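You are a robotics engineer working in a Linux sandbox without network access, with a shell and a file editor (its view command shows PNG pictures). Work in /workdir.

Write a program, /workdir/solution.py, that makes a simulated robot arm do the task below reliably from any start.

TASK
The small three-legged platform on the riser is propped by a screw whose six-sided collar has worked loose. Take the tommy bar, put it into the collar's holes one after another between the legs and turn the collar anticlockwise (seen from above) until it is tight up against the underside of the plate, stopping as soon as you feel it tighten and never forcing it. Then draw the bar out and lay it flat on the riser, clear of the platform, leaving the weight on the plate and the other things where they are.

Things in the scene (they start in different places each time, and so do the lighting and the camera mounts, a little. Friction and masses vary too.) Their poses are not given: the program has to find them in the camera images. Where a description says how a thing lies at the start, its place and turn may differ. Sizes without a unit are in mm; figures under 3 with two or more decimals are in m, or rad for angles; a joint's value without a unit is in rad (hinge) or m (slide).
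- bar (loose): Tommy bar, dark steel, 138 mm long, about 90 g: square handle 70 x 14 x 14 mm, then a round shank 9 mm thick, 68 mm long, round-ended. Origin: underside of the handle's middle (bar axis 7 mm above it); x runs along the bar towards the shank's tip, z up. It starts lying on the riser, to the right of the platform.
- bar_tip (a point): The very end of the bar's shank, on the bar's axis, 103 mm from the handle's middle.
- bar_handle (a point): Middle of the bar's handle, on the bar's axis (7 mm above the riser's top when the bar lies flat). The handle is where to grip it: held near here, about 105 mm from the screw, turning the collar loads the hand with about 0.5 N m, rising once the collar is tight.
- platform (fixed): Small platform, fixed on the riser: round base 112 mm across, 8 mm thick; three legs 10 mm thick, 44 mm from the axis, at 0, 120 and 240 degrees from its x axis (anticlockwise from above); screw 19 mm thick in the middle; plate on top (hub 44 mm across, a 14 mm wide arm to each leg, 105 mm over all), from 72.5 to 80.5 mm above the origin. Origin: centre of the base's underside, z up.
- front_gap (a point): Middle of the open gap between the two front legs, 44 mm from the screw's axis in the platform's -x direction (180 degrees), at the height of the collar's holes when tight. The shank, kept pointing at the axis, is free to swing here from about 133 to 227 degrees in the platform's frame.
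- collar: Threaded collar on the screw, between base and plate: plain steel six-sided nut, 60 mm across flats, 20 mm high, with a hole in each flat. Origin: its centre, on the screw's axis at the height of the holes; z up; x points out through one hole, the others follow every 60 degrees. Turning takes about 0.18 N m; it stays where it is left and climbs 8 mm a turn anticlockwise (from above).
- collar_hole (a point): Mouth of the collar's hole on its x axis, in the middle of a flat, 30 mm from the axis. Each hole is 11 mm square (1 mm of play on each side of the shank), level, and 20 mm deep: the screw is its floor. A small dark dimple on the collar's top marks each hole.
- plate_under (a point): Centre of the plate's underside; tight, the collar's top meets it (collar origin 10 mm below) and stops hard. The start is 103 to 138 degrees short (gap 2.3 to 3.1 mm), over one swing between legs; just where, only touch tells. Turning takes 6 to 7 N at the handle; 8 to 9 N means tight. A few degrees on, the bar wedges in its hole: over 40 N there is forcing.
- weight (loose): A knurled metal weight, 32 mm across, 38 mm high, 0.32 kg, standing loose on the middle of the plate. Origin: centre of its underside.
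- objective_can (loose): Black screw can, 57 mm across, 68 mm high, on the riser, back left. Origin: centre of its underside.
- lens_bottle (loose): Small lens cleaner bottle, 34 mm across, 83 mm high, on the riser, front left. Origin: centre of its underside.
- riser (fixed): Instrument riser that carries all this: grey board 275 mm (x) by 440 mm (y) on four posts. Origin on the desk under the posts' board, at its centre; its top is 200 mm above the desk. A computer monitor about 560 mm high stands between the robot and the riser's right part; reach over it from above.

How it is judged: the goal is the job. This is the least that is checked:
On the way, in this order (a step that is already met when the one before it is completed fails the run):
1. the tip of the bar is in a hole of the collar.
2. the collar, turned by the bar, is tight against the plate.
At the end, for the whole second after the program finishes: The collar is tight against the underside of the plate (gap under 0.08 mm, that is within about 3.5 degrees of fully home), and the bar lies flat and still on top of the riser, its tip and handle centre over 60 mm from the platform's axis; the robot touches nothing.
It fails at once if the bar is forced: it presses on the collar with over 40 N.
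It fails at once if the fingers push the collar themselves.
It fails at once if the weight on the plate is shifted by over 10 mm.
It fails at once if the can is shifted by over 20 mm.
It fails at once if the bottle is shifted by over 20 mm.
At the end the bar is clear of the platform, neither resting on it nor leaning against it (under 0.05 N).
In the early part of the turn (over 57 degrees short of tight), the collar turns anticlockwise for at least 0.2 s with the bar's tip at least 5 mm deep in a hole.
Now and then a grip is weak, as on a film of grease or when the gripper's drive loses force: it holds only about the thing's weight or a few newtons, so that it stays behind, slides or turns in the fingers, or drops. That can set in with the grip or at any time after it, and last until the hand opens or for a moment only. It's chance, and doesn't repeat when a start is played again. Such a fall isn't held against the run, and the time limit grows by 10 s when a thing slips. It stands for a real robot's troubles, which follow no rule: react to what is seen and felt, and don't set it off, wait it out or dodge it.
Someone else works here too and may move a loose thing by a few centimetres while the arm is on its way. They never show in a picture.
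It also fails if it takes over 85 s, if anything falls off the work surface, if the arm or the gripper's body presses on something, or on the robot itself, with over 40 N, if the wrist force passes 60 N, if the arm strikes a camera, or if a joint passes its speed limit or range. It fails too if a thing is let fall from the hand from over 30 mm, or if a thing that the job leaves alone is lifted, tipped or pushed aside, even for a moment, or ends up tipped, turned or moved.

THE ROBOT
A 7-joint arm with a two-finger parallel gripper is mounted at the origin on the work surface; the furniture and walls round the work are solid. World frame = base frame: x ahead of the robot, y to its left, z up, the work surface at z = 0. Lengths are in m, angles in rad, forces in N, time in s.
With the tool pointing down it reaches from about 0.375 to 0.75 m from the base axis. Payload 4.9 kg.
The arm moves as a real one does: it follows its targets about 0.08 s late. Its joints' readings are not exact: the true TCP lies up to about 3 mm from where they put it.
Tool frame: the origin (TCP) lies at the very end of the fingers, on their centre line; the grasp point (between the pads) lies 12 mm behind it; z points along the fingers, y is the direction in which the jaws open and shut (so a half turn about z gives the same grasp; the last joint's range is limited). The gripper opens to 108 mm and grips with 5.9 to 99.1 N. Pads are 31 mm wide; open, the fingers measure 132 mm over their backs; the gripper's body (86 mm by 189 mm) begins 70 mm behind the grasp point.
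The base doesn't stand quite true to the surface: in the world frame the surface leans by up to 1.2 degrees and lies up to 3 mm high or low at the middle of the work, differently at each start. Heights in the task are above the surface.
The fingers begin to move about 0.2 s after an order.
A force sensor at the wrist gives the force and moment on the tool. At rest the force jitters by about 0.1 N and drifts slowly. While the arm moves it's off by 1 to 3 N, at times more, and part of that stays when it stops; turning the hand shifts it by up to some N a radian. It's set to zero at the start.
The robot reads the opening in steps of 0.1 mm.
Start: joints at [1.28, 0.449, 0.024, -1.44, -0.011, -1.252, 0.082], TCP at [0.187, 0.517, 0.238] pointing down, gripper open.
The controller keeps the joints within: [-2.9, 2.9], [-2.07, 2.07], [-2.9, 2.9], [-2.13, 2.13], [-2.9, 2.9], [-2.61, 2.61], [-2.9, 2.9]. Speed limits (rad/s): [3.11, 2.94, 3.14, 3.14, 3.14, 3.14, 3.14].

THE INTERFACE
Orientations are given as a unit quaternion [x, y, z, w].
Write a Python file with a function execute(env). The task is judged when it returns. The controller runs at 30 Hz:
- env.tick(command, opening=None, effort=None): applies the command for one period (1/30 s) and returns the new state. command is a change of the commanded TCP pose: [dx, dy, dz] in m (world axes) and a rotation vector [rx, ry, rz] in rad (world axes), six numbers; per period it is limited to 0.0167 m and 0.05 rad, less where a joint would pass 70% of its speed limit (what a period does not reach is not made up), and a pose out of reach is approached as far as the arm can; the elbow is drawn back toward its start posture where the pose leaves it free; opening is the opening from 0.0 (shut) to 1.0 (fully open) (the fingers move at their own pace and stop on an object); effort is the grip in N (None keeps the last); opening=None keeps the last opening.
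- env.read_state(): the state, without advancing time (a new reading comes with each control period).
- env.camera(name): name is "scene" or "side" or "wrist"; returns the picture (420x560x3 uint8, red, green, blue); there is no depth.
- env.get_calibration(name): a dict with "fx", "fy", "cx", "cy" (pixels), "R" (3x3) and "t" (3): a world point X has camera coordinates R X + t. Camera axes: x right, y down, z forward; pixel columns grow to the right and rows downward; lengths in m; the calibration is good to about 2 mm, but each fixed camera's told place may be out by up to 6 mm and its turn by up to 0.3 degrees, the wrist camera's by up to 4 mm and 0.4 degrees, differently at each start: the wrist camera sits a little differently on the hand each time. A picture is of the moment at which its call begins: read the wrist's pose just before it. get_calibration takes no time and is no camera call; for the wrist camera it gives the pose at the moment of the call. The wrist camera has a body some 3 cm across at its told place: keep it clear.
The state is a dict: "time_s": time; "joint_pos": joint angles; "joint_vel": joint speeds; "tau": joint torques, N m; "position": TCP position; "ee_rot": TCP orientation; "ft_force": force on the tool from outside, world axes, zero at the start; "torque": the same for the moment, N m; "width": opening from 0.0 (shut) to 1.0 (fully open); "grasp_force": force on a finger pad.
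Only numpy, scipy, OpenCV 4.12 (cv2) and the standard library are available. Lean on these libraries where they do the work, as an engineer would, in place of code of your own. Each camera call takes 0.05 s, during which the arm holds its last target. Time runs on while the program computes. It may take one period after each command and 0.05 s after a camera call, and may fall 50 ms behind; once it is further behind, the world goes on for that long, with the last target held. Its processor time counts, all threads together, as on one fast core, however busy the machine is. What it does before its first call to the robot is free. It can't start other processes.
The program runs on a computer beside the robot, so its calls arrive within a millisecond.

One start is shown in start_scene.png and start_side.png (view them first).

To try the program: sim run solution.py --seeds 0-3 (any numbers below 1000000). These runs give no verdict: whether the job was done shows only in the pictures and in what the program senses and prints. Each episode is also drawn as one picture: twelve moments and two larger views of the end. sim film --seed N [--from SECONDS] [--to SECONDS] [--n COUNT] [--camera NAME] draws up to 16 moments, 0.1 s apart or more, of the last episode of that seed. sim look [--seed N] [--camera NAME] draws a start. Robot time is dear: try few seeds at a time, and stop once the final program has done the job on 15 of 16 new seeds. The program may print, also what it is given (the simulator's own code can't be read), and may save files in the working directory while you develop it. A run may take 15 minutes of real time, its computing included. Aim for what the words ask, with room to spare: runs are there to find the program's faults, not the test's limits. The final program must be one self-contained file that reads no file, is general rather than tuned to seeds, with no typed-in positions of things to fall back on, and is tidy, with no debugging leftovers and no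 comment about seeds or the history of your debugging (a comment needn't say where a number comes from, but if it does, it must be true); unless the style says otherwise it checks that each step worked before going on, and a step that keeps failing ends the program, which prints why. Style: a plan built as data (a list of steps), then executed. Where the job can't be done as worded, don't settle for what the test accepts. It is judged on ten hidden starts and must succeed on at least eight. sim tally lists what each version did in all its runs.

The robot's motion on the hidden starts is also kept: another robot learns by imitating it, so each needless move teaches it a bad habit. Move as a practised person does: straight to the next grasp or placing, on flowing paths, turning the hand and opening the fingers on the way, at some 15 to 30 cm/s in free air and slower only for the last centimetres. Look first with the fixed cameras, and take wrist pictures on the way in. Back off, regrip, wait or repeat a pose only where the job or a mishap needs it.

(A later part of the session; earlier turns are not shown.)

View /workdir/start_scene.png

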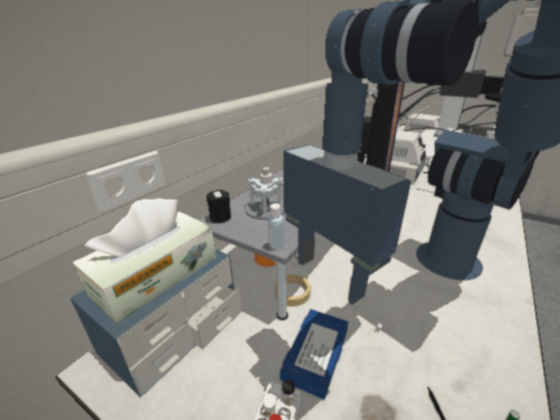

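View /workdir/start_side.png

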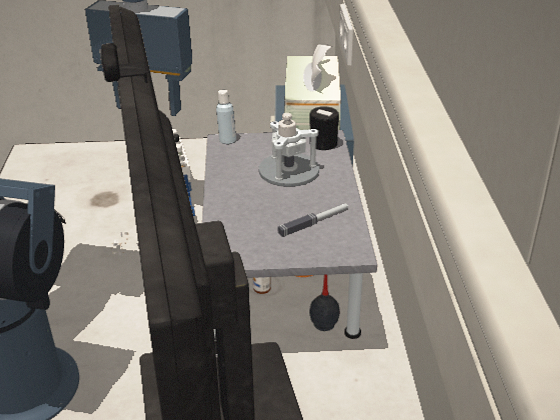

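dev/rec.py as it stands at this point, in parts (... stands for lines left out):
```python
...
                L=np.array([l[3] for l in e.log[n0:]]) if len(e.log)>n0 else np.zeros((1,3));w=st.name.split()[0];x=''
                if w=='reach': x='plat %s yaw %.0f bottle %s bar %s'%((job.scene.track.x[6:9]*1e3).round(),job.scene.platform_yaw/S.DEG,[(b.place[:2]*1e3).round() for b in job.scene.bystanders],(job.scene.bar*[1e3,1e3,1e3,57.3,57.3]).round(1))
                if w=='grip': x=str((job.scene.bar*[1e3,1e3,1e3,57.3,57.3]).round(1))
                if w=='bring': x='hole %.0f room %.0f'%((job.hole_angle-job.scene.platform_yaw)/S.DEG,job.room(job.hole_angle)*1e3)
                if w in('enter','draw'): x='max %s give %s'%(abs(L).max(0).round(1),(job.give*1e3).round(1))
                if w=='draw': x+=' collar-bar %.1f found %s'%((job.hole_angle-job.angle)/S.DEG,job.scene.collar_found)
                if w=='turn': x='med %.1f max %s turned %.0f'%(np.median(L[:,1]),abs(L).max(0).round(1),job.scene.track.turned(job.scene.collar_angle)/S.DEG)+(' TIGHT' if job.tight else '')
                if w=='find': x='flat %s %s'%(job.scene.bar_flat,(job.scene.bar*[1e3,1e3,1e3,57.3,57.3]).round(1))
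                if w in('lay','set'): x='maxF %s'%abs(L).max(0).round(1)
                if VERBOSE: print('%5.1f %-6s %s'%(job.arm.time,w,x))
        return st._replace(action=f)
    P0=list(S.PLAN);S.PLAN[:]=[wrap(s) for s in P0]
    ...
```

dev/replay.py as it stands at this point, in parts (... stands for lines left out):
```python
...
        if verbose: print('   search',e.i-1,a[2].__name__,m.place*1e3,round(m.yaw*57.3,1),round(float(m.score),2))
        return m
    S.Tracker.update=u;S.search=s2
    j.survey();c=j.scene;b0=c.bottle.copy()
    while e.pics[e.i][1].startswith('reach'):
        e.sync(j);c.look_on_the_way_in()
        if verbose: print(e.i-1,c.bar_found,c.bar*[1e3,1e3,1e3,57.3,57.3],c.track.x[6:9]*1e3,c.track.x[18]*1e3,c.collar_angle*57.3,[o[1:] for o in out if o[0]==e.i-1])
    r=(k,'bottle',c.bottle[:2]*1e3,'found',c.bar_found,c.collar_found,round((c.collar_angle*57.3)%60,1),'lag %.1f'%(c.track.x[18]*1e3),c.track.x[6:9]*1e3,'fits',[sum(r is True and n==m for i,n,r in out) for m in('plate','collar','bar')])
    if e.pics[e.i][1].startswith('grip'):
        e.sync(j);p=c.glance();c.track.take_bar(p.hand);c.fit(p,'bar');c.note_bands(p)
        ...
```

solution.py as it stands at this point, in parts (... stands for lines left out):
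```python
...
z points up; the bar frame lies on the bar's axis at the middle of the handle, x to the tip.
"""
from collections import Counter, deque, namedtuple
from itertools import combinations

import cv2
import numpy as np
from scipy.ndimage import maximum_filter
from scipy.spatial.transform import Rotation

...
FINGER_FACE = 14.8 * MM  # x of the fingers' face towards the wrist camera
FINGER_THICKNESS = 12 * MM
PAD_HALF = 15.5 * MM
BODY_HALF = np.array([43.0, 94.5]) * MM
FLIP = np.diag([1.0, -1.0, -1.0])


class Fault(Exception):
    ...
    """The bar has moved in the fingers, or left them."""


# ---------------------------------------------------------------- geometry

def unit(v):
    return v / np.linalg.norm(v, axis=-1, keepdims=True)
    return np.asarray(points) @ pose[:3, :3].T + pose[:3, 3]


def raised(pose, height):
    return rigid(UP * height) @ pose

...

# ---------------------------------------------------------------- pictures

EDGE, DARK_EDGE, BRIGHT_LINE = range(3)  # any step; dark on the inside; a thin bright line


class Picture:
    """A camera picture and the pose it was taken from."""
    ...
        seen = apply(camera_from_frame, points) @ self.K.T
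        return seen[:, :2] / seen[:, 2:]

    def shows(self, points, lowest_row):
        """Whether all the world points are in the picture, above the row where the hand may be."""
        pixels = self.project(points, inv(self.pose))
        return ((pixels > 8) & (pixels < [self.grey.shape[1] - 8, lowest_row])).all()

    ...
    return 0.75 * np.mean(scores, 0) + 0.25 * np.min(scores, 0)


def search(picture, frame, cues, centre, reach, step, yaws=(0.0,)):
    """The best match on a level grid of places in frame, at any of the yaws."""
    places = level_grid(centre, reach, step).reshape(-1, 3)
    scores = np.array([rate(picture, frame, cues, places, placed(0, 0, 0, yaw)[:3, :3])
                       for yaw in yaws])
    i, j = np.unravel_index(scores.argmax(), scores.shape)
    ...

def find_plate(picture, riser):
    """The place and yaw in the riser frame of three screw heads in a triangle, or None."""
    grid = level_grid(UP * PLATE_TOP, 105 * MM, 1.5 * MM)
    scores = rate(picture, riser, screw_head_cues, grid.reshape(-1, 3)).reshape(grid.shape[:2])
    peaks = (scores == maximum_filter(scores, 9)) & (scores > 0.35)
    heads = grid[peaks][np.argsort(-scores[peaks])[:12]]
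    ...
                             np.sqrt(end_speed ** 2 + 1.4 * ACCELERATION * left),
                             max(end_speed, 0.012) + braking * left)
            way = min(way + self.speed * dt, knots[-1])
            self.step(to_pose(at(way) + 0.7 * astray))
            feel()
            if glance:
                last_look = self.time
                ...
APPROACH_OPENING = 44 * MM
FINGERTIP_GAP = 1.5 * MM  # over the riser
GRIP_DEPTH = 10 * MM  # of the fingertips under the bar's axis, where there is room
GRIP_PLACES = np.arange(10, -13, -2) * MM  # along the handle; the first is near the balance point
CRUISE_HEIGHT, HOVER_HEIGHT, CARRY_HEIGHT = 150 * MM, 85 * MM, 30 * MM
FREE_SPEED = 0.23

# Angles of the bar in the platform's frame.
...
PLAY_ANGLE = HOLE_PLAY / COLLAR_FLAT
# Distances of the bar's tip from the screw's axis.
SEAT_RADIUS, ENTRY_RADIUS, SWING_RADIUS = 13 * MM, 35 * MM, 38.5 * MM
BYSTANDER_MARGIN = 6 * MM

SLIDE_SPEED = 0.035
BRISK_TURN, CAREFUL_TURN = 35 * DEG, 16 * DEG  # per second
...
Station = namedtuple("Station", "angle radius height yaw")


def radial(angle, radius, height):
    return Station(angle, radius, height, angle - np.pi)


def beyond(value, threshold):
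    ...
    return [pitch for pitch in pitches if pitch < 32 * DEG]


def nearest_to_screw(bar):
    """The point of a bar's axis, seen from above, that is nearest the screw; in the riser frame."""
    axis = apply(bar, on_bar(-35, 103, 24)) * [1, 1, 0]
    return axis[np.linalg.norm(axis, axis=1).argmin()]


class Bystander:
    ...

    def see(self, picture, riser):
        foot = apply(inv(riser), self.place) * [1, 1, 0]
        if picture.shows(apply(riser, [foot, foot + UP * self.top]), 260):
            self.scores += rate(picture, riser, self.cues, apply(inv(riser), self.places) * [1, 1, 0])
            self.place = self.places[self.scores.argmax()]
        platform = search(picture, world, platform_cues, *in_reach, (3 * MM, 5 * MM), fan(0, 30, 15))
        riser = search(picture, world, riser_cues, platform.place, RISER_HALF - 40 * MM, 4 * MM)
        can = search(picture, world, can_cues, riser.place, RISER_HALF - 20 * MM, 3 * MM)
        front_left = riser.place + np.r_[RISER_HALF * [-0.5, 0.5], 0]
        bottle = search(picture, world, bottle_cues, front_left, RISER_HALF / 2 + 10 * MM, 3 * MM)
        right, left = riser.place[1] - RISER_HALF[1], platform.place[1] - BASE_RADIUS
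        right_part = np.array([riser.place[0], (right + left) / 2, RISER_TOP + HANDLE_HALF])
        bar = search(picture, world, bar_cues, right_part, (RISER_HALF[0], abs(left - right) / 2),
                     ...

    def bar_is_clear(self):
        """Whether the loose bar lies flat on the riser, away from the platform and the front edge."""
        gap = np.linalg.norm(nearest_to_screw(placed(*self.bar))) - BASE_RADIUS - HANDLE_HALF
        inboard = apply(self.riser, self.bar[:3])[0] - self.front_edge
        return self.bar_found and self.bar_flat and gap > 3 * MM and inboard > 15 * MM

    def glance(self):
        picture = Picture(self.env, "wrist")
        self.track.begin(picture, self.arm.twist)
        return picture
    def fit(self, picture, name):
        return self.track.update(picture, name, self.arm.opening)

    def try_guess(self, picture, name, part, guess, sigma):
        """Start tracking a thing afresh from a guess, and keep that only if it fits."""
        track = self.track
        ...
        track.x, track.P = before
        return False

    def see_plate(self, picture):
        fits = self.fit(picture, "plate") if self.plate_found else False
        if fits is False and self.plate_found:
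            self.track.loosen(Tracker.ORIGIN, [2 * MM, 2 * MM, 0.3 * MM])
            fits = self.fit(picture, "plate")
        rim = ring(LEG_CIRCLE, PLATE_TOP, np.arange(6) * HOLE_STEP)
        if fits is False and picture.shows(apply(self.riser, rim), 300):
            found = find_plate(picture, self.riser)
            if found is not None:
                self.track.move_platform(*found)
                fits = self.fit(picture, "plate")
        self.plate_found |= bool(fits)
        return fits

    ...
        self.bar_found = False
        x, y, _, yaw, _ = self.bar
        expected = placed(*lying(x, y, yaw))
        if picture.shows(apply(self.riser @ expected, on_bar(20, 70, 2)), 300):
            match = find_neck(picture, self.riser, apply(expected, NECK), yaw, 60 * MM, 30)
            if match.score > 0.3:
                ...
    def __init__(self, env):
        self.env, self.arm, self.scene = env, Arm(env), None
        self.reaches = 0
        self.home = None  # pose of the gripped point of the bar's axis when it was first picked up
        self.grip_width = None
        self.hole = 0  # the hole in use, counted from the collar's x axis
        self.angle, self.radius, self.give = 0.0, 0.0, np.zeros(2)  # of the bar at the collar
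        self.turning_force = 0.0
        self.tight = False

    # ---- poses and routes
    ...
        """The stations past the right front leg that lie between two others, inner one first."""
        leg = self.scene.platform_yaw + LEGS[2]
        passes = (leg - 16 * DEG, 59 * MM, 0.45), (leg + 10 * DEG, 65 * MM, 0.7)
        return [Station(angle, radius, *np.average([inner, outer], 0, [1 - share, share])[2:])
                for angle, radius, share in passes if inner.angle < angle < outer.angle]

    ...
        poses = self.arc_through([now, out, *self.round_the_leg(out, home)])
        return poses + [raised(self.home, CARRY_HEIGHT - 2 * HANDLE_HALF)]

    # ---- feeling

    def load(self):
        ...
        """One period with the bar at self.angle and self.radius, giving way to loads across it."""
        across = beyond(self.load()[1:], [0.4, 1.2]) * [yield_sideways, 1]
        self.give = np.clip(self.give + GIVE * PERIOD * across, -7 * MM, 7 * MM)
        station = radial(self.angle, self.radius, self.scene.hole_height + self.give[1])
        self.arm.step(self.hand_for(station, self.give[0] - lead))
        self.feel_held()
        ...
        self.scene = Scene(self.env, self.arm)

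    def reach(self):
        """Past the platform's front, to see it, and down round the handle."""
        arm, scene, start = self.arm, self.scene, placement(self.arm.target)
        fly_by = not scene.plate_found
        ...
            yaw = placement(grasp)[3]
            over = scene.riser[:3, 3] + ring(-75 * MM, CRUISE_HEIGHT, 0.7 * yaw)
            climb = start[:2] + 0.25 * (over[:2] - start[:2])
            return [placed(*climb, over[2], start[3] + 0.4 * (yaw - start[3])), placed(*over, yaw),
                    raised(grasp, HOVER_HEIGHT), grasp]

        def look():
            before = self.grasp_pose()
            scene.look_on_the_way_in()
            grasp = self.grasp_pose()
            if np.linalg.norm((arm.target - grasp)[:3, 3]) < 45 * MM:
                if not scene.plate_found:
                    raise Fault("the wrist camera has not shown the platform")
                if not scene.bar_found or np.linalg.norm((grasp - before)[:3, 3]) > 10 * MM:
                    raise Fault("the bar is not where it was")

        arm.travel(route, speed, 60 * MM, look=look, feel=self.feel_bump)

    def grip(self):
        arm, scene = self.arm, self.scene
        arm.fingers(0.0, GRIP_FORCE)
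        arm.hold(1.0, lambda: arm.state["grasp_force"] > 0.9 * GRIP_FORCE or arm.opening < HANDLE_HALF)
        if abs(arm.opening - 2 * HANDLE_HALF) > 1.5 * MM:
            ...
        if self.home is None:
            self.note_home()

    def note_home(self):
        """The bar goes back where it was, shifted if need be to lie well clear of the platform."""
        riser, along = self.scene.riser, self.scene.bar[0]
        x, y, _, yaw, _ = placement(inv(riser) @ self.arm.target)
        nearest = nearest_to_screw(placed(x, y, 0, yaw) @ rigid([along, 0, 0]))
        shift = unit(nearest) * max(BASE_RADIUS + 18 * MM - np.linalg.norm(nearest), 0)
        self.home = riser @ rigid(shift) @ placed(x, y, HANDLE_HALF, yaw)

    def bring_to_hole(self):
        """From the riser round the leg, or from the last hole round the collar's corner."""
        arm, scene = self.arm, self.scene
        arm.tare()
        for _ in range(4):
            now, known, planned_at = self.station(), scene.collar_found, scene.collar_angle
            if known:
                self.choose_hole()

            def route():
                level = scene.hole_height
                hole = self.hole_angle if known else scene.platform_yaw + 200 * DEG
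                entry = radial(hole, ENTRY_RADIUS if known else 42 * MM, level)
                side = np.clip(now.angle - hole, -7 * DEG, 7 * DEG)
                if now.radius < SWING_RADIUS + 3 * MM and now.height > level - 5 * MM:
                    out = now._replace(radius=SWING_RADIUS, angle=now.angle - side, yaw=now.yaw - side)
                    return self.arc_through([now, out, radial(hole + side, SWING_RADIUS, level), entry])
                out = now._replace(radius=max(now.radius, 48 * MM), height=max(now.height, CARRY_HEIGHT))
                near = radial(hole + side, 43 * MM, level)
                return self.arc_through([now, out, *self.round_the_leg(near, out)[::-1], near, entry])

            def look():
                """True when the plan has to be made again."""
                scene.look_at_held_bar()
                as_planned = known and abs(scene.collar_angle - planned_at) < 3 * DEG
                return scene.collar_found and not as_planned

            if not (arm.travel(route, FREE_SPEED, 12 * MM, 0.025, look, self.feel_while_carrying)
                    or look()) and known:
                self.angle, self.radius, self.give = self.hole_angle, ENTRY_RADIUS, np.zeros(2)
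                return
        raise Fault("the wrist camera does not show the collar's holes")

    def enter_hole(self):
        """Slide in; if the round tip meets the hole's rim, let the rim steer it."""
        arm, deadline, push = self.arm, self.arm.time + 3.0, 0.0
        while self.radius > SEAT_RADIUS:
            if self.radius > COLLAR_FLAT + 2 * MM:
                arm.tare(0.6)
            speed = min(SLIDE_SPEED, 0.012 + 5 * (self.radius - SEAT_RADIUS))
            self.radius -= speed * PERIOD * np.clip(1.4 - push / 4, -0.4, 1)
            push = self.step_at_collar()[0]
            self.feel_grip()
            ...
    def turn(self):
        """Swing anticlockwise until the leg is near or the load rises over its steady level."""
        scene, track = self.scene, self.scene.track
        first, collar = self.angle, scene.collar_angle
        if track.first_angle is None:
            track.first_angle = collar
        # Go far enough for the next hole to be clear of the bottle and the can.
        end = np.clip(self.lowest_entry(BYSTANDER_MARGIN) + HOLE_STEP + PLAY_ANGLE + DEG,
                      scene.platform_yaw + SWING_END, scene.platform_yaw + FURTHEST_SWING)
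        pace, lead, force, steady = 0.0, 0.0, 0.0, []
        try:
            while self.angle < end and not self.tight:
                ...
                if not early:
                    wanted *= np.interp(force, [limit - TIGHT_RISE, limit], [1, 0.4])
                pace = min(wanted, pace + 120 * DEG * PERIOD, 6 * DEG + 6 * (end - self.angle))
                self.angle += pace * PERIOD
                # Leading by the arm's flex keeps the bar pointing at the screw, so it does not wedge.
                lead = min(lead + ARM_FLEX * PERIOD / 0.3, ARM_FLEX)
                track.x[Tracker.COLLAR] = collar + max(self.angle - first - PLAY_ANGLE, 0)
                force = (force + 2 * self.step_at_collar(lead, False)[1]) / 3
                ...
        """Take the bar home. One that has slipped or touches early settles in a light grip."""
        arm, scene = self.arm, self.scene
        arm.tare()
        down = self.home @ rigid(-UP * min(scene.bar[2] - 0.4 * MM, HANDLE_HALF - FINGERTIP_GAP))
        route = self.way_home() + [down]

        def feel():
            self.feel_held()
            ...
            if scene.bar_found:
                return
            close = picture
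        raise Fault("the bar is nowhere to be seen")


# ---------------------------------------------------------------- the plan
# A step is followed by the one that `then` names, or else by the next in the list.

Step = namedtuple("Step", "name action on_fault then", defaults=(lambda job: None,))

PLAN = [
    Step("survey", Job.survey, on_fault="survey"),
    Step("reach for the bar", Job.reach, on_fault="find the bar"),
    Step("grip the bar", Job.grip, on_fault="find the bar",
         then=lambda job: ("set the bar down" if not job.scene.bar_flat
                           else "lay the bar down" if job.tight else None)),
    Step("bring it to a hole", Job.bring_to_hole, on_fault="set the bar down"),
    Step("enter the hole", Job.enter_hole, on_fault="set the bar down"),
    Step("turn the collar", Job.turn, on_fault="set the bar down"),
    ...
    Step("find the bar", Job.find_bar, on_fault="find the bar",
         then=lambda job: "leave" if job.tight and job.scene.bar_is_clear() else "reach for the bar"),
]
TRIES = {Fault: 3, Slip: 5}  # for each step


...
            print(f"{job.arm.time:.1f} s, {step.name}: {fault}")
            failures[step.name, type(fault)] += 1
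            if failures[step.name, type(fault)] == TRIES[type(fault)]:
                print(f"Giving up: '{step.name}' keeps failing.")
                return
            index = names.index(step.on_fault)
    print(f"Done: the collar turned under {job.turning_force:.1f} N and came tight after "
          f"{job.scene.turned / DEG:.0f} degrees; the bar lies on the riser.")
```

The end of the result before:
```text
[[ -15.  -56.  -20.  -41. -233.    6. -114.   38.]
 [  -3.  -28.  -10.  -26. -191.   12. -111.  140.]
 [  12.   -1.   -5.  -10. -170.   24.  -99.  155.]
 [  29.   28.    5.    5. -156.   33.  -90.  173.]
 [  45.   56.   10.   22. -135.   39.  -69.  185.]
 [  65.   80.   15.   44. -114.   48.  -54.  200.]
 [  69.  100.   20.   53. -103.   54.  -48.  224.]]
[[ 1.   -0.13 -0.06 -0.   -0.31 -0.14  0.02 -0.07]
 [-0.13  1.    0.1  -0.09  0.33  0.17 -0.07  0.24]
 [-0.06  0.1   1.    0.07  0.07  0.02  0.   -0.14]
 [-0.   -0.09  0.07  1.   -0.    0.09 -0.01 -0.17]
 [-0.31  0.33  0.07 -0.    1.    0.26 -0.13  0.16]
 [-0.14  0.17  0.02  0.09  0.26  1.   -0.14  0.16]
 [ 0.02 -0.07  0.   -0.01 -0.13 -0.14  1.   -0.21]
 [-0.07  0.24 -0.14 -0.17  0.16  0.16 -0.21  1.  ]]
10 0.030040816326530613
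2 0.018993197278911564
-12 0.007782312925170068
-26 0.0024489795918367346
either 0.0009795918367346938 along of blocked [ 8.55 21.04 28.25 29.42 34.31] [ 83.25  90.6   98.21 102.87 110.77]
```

```bash
cd /workdir && python3 - <<'E'
s=open('solution.py').read()
def rep(a,b,n=1):
    global s
    assert s.count(a)==n,(a,s.count(a))
    s=s.replace(a,b)
def cut(a,b,new):
    global s
    i=s.index(a);j=s.index(b,i);s=s[:i]+new+s[j:]
rep('''BODY_HALF = np.array([43.0, 94.5]) * MM
''','''BODY_HALF = np.array([43.0, 94.5]) * MM
BODY_START = 82 * MM  # over the fingertips
''')
rep('''# ---------------------------------------------------------------- geometry
''','''class Blocked(Fault):
    """A thing that must be left alone stands in the way."""


# ---------------------------------------------------------------- geometry
''')
rep('''def raised(pose''','''def turns(angles):
    """A pose for each of the angles round the z axis."""
    poses = np.tile(np.eye(4), (len(angles), 1, 1))
    poses[:, :3, :3] = Rotation.from_rotvec(np.outer(angles, UP)).as_matrix()
    return poses


def raised(pose''')
# coarse search
rep('''step, yaws=(0.0,)):
    """The best match on a level grid of places in frame, at any of the yaws."""
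    places = level_grid(centre, reach, step).reshape(-1, 3)
''','''step, yaws=(0.0,), beside_base=None):
    """The best match on a level grid of places in frame, at any of the yaws."""
    places = level_grid(centre, reach, step).reshape(-1, 3)
    if beside_base is not None:
        places = places[np.linalg.norm(places - beside_base, axis=1) > BASE_RADIUS + BOTTLE_RADIUS]
''')
rep('''        front_left = riser.place + np.r_[RISER_HALF * [-0.5, 0.5], 0]
        bottle = search(picture, world, bottle_cues, front_left, RISER_HALF / 2 + 10 * MM, 3 * MM)
''','''        front_left = riser.place + np.r_[RISER_HALF * [-0.5, 0.6], 0]
        bottle = search(picture, world, bottle_cues, front_left, RISER_HALF / 2 + 10 * MM, 3 * MM,
                        beside_base=platform.place)
''')
rep('''    grid = level_grid(UP * PLATE_TOP, 105 * MM, 1.5 * MM)
''','''    camera = inv(riser) @ picture.pose
    ray = camera[:3, :3] @ inv(picture.K) @ [picture.K[0, 2], HAND_ROW / 2, 1]
    grid = level_grid(camera[:3, 3] + ray * (PLATE_TOP - camera[2, 3]) / ray[2], 135 * MM, 1.5 * MM)
''')
rep('''  # any step; dark on the inside; a thin bright line
''','''  # any step; dark on the inside; a thin bright line
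HAND_ROW = 300  # below this row of a wrist picture the hand hides the view
''')
rep('''    def shows(self, points, lowest_row):
        """Whether all the world points are in the picture, above the row where the hand may be."""
''','''    def shows(self, points, lowest_row=HAND_ROW):
        """Whether all the world points are in the picture, above a row."""
''')
rep("on_bar(20, 70, 2)), 300)","on_bar(20, 70, 2)))")
rep("foot + UP * self.top]), 260)","foot + UP * self.top]), HAND_ROW - 40)")
cut('''        rim = ring(LEG_CIRCLE, PLATE_TOP, np.arange(6)''','''        self.plate_found |= bool(fits)''','''        rim = apply(self.riser, ring(LEG_CIRCLE, PLATE_TOP, np.arange(6) * HOLE_STEP))
        if fits is False and (not self.plate_found or picture.shows(rim)):
            found = find_plate(picture, self.riser)
            fits = found is not None and self.attempt(picture, "plate", self.track.move_platform, *found)
''')
cut('''    def try_guess(''','''    def see_plate(''','''    def attempt(self, picture, name, change, *arguments):
        """Change what the tracker believes of a thing, and keep that only if it fits."""
        track = self.track
        before = track.x.copy(), track.P.copy()
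        change(*arguments)
        if self.fit(picture, name):
            return True
        track.x, track.P = before
        return False

    def try_guess(self, picture, name, part, guess, sigma):
        return self.attempt(picture, name, self.track.reset, part, guess, sigma)

''')
# arm
rep('''            self.step(to_pose(at(way) + 0.7 * astray))
''','''            kept = max(0.7, 1 - speed * PERIOD / (np.linalg.norm(astray) + 1e-9))
            self.step(to_pose(at(way) + kept * astray))
''')
# job
rep('''GRIP_PLACES = np.arange(10, -13, -2) * MM  # along the handle; the first is near the balance point
CRUISE_HEIGHT, HOVER_HEIGHT, CARRY_HEIGHT = 150 * MM, 85 * MM, 30 * MM
''','''GRIP_PLACES = np.arange(10, -27, -2) * MM  # along the handle; the first is near the balance point
CRUISE_HEIGHT, HOVER_HEIGHT, CARRY_HEIGHT = 150 * MM, 85 * MM, 30 * MM
CARRY_HEIGHTS = np.array([CARRY_HEIGHT, 55 * MM, 88 * MM])  # to pass the weight; to pass the can
GRASP_ROOM, AMPLE_ROOM = 4 * MM, 11 * MM
''')
rep('''BYSTANDER_MARGIN = 6 * MM
''','''# Ways past the bottle or can, best first: the room to keep, and the bar's skew in the hole's play.
SQUEEZES = ((6 * MM, 0.0), (4 * MM, 4 * DEG), (1 * MM, 4 * DEG))
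''')
rep('''def radial(angle, radius, height):
    return Station(angle, radius, height, angle - np.pi)
''','''def radial(angle, radius, height, skew=0.0):
    """Pointing at the screw, or skewed about a point just behind the tip."""
    return Station(angle - skew * 8 * MM / radius, radius, height, angle - np.pi + skew)
''')
rep('''def nearest_to_screw(bar):
    """The point of a bar's axis, seen from above, that is nearest the screw; in the riser frame."""
    axis = apply(bar, on_bar(-35, 103, 24)) * [1, 1, 0]
    return axis[np.linalg.norm(axis, axis=1).argmin()]
''','''def gap_to_base(bar):
    """Seen from above, for a bar's pose in the riser frame."""
    axis = apply(bar, on_bar(-35, 103, 24))
    return np.linalg.norm(axis[:, :2], axis=1).min() - BASE_RADIUS - HANDLE_HALF
''')
rep('''        gap = np.linalg.norm(nearest_to_screw(placed(*self.bar))) - BASE_RADIUS - HANDLE_HALF
''','''        gap = gap_to_base(placed(*self.bar))
''')
rep('''    def glance(self):
''','''    def room(self, hands):
        """For each hand pose, the least gap from the hand or held bar to the weight, bottle or can."""
        jaw = HANDLE_HALF if self.track.held else APPROACH_OPENING / 2
        parts = [(0, BODY_HALF, BODY_START), (0, [PAD_HALF, jaw + FINGER_THICKNESS], 0)]
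        if self.track.held:
            parts.append((self.bar[0] + 20 * MM, [HANDLE_END + 20 * MM, HANDLE_HALF], 0))
        things = [(self.riser[:3, 3], WEIGHT_RADIUS, WEIGHT_TOP)]
        things += [(thing.place, thing.radius, thing.top) for thing in self.bystanders]
        views, gaps = inv(hands)[:, :3], []
        for place, radius, top in things:
            seen = views @ np.r_[place + UP * top, 1]
            gaps += [np.maximum(box_distance(seen - [x, 0, 0], half) - radius, underside - seen[:, 2])
                     for x, half, underside in parts]
        return np.min(gaps, 0)

    def glance(self):
''')
rep('''        self.home = None  # pose of the gripped point of the bar's axis when it was first picked up
''','''        self.home = None  # the bar's pose when laid down
''')
rep('''np.zeros(2)  # of the bar at the collar
''','''np.zeros(2)  # of the bar at the collar
        self.skew, self.swing_end = 0.0, 0.0
''')
cut('''        return [Station(angle, radius, *np.average''','''    # ---- feeling''','''        stations = [Station(angle, radius, *np.average([inner, outer], 0, [1 - share, share])[2:])
                    for angle, radius, share in passes if inner.angle < angle < outer.angle]
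        return [station._replace(height=max(station.height, outer.height)) for station in stations]

    def carrying_height(self, route):
        """The lowest of the heights at which the poses route(height) keep well clear of things."""
        def room(height):
            points = np.array([to_vector(pose) for pose in route(height)])
            between = np.linspace(points, np.vstack([points[1:], points[-1:]]), 5).reshape(-1, 6)
            return min(self.scene.room([to_pose(point) for point in between]).min(), AMPLE_ROOM)
        return max(CARRY_HEIGHTS, key=lambda height: room(height) - 0.04 * height)

    def grasp_pose(self):
        """Fingers on the handle, as near the balance point as the gripper has room."""
        scene = self.scene
        riser, (_, _, _, yaw, pitch) = scene.riser, scene.bar
        tilt = pitch * scene.bar_flat
        lowest = FINGERTIP_GAP + PAD_HALF * tilt
        hands = [riser @ placed(x, y, max(z - GRIP_DEPTH, lowest), yaw, tilt)
                 for x, y, z in apply(placed(*scene.bar), np.outer(GRIP_PLACES, [1, 0, 0]))]
        return hands[np.minimum(scene.room(hands), GRASP_ROOM).argmax()]

    def free_sector(self, margin):
        """The first and last angle between the legs at which the bar can be slid in and out."""
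        scene = self.scene
        angles = scene.platform_yaw + np.arange(FIRST_ENTRY, FURTHEST_SWING + 1e-6, DEG / 2)
        around = scene.riser @ turns(angles) @ inv(scene.riser)
        stations = [radial(0, radius, scene.hole_height, self.skew)
                    for radius in np.linspace(SEAT_RADIUS, ENTRY_RADIUS + MM, 3)]
        free = np.all([scene.room(around @ self.hand_for(station)) > margin for station in stations], 0)
        runs, count = label(free)
        if count == 0:
            return angles[-1], angles[0]
        return angles[runs == np.bincount(runs[free]).argmax()][[0, -1]]

    def choose_hole(self):
        """The hole that leaves the longest swing, which goes on until the next hole is free."""
        scene = self.scene
        for margin, self.skew in SQUEEZES:
            first, last = self.free_sector(margin)
            self.hole = np.ceil((first - scene.collar_angle) / HOLE_STEP)
            wanted = max(first + HOLE_STEP + PLAY_ANGLE + 2 * DEG, scene.platform_yaw + SWING_END)
            self.swing_end = min(wanted, last)
            if self.hole_angle < self.swing_end - 4 * DEG:
                return
        raise Blocked("the bottle or the can stands in the way of the swing")

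    def hand_at_home(self):
        along, _, depth, _, _ = self.scene.bar
        depth = min(depth - 0.4 * MM, HANDLE_HALF - FINGERTIP_GAP)
        return self.home @ rigid([min(-along, GRIP_PLACES[0]), 0, -depth])

    def way_home(self, height):
        """Hand poses from where the held bar is to over its place on the riser."""
        now = self.station()
        x, y, _, yaw, _ = placement(inv(self.scene.riser) @ self.home @ rigid([BAR_TIP, 0, 0]))
        home = Station(np.pi + np.arctan2(-y, -x), np.hypot(x, y), height, yaw)
        out = now._replace(radius=max(now.radius, 46 * MM), height=max(now.height, height))
        poses = self.arc_through([now, out, *self.round_the_leg(out, home)])
        return poses + [raised(self.hand_at_home(), height - HANDLE_HALF)]

''')
rep("import maximum_filter","import label, maximum_filter")
rep("self.scene.hole_height + self.give[1])","self.scene.hole_height + self.give[1], self.skew)")
rep('''        """Past the platform's front, to see it, and down round the handle."""''','''        """Past the platform's front and, once that has been seen, down round the handle."""''')
rep('''            return [placed(*climb, over[2], start[3] + 0.4 * (yaw - start[3])), placed(*over, yaw),
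                    raised(grasp, HOVER_HEIGHT), grasp]
''','''            rise = [placed(*climb, over[2], start[3] + 0.4 * (yaw - start[3])), placed(*over, yaw)]
            if not scene.plate_found:
                return rise + [raised(grasp, CRUISE_HEIGHT)]
            return rise + [raised(grasp, HOVER_HEIGHT), grasp]
''')
cut('''            if np.linalg.norm((arm.target - grasp)[:3, 3]) < 45 * MM:''','''    def grip(self):''','''            if np.linalg.norm((arm.target - grasp)[:3, 3]) < 45 * MM:
                if not scene.bar_found or np.linalg.norm((grasp - before)[:3, 3]) > 10 * MM:
                    raise Fault("the bar is not where it was")
            if scene.plate_found and scene.bar_found and scene.room([grasp])[0] < 0:
                raise Blocked("there is no room for the gripper at the bar's handle")

        arm.travel(route, speed, 60 * MM, look=look, feel=self.feel_bump)
        if not scene.plate_found:
            raise Fault("the wrist camera has not shown the platform")

''')
cut('''    def note_home(self):''','''    def enter_hole(self):''','''    def note_home(self):
        """The bar goes back where it was, shifted aside if that is cramped by the platform."""
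        scene = self.scene
        x, y, _, yaw, _ = placement(inv(scene.riser) @ self.arm.target @ rigid([scene.bar[0], 0, 0]))
        start = placed(x, y, HANDLE_HALF, yaw)
        away = -np.sign(inv(start)[1, 3])
        bars = np.array([start @ rigid([0, away * shift, 0]) for shift in line_mm(0, 48, 25)])
        hands = scene.riser @ bars @ rigid([GRIP_PLACES[0], 0, FINGERTIP_GAP - HANDLE_HALF])
        room = np.minimum(scene.room(hands), [gap_to_base(bar) for bar in bars])
        self.home = scene.riser @ bars[np.minimum(room, AMPLE_ROOM).argmax()]

    def bring_to_hole(self):
        """From the riser round the leg, or from the last hole round the collar's corner."""
        arm, scene = self.arm, self.scene
        if not scene.bar_flat or scene.bar[0] > 0:
            raise Fault("the bar could only be gripped awkwardly where it was")
        arm.tare()
        for _ in range(4):
            now, known, planned_at = self.station(), scene.collar_found, scene.collar_angle
            if known:
                self.choose_hole()

            def route(height):
                level = scene.hole_height
                hole = self.hole_angle if known else scene.platform_yaw + 200 * DEG
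                entry = radial(hole, ENTRY_RADIUS if known else 42 * MM, level, self.skew)
                side = np.clip(now.angle - hole, -7 * DEG, 7 * DEG)
                if now.radius < SWING_RADIUS + 3 * MM and now.height > level - 5 * MM:
                    out = now._replace(radius=SWING_RADIUS, angle=now.angle - side, yaw=now.yaw - side)
                    return self.arc_through([now, out, radial(hole + side, SWING_RADIUS, level), entry])
                out = now._replace(radius=max(now.radius, 48 * MM), height=max(now.height, height))
                near = radial(hole + side, 43 * MM, level)
                return self.arc_through([now, out, *self.round_the_leg(near, out)[::-1], near, entry])

            def look():
                """True when the plan has to be made again."""
                scene.look_at_held_bar()
                as_planned = known and abs(scene.collar_angle - planned_at) < 3 * DEG
                return scene.collar_found and not as_planned

            height = self.carrying_height(lambda height: route(height)[:-1])
            cut_short = arm.travel(lambda: route(height), FREE_SPEED, 12 * MM, 0.025, look,
                                   self.feel_while_carrying)
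            if not (cut_short or look()) and known:
                self.angle, self.radius, self.give = self.hole_angle, ENTRY_RADIUS, np.zeros(2)
                return
        raise Fault("the wrist camera does not show the collar's holes")

''')
cut('''        # Go far enough for the next hole''','''        pace, lead, force, steady''','')
rep("first, collar = self.angle, scene.collar_angle","first, end, collar = self.angle, self.swing_end, scene.collar_angle")
rep('''                self.angle += pace * PERIOD
''','''                self.angle += pace * PERIOD
                self.skew = max(self.skew - pace * PERIOD / 2, 0)
''')
rep('''        down = self.home @ rigid(-UP * min(scene.bar[2] - 0.4 * MM, HANDLE_HALF - FINGERTIP_GAP))
        route = self.way_home() + [down]
''','''        down = self.hand_at_home()
        route = self.way_home(self.carrying_height(self.way_home)) + [down]
''')
rep('''         then=lambda job: ("set the bar down" if not job.scene.bar_flat
                           else "lay the bar down" if job.tight else None)),
''','''         then=lambda job: (None if not job.tight
                           else "lay the bar down" if job.scene.bar_flat else "set the bar down")),
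''')
rep("TRIES = {Fault: 3, Slip: 5}","TRIES = {Fault: 3, Slip: 5, Blocked: 1}")
rep('''                print(f"Giving up: '{step.name}' keeps failing.")
                return
''','''                print(f"Giving up: the step '{step.name}' cannot be done.")
                return job.give_up()
''')
rep('''        raise Fault("the bar is nowhere to be seen")
''','''        raise Fault("the bar is nowhere to be seen")

    def give_up(self):
        """Stop with an empty hand, if that can be managed."""
        self.arm.halt()
        if self.scene is not None and self.home is not None and self.holding():
            with suppress(Fault):
                self.set_down()
                self.rise_to(HOVER_HEIGHT * (not self.holding()))
''')
rep("from itertools","from contextlib import suppress\nfrom itertools")
open('solution.py','w').write(s)
r=open('dev/rec.py').read()
r=r.replace("'hole %.0f room %.0f'%((job.hole_angle-job.scene.platform_yaw)/S.DEG,job.room(job.hole_angle)*1e3)","'hole %.1f end %.1f skew %.0f room %.1f'%((job.hole_angle-job.scene.platform_yaw)/S.DEG,(job.swing_end-job.scene.platform_yaw)/S.DEG,job.skew/S.DEG,job.scene.room([job.arm.target])[0]*1e3)")
r=r.replace("                if VERBOSE:","                if w!='survey' and len(e.log)>n0: x+=' minroom %.1f'%(job.scene.room([S.hand_pose(l[1]) for l in e.log[n0:]]).min()*1e3)\n                if VERBOSE:")
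open('dev/rec.py','w').write(r)
p=open('dev/replay.py').read().replace("b0=c.bottle.copy()","").replace("c.bottle[:2]","c.bystanders[0].place[:2]")
open('dev/replay.py','w').write(p)
E
python3 dev/replay.py; python3 dev/t11.py | tail -2
```

View /workdir/dev/c.png

```text
4149349 bottle [343.5 403.5] found True True 45.9 lag 1.2 [475.78 257.55 205.89] fits [4, 4, 5] []
4215090 bottle [372.5 387. ] found True True 48.8 lag 5.0 [504.39 261.4  202.54] fits [3, 3, 4] []
4247135 bottle [332.5 415. ] found True True 20.6 lag 0.7 [493.36 253.05 202.43] fits [4, 4, 5] tip-hole -0.3 lag 0.5 []
4291396 bottle [325. 432.] found True True 18.8 lag 3.8 [498.11 298.59 206.  ] fits [3, 3, 5] tip-hole 0.8 lag 1.7 []
4305810 bottle [342. 440.] found True True 7.0 lag 7.9 [436.49 273.33 198.84] fits [2, 2, 5] [(5, 'plate'), (12, 'plate')]
4307066 bottle [373. 435.] found True True 4.4 lag 0.8 [469.   211.98 204.21] fits [4, 4, 4] tip-hole -0.2 lag 0.7 []
4308590 bottle [387.  414.5] found True True 55.0 lag 3.4 [488.65 312.21 205.66] fits [3, 3, 5] tip-hole 0.3 lag 1.2 []
4358156 bottle [364.5 417.5] found True True 28.7 lag 2.9 [439.29 224.08 202.02] fits [3, 3, 4] tip-hole 1.3 lag 4.3 [(7, 'bar')]
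4379525 bottle [365.  438.5] found True True 8.8 lag 1.3 [453.99 326.93 204.27] fits [3, 3, 5] tip-hole 0.8 lag 0.7 []
4392474 bottle [352. 414.] found True True 58.7 lag 0.7 [465.28 251.94 204.55] fits [3, 3, 5] tip-hole 0.4 lag 0.7 []
4410369 bottle [341. 413.] found True True 59.9 lag 2.0 [496.56 310.63 202.12] fits [2, 2, 5] tip-hole 0.3 lag 1.0 []
4422867 bottle [346. 452.] found True True 16.8 lag 3.0 [491.71 244.5  206.01] fits [3, 3, 4] tip-hole 0.2 lag 0.8 []
4423507 bottle [362. 425.] found True True 57.7 lag 5.3 [457.95 315.68 202.24] fits [4, 3, 4] tip-hole 1.0 lag 4.7 []
4437815 bottle [328.5 439. ] found True True 49.3 lag 6.9 [484.71 321.5  202.96] fits [3, 3, 5] tip-hole 0.3 lag 4.8 [(8, 'bar')]
275 grasp room [151. 154. 159. 164.] free ([139, 144], 6) ([139, 224], 10) riser [ 3. -4.  0.] can [-115.  -27.    0.] 0.62
[0.34105483 0.34715119 0.35023808 0.39562008 0.26101515] [0.50960404 0.58183688 0.52960694 0.68023026 0.28072328]
```

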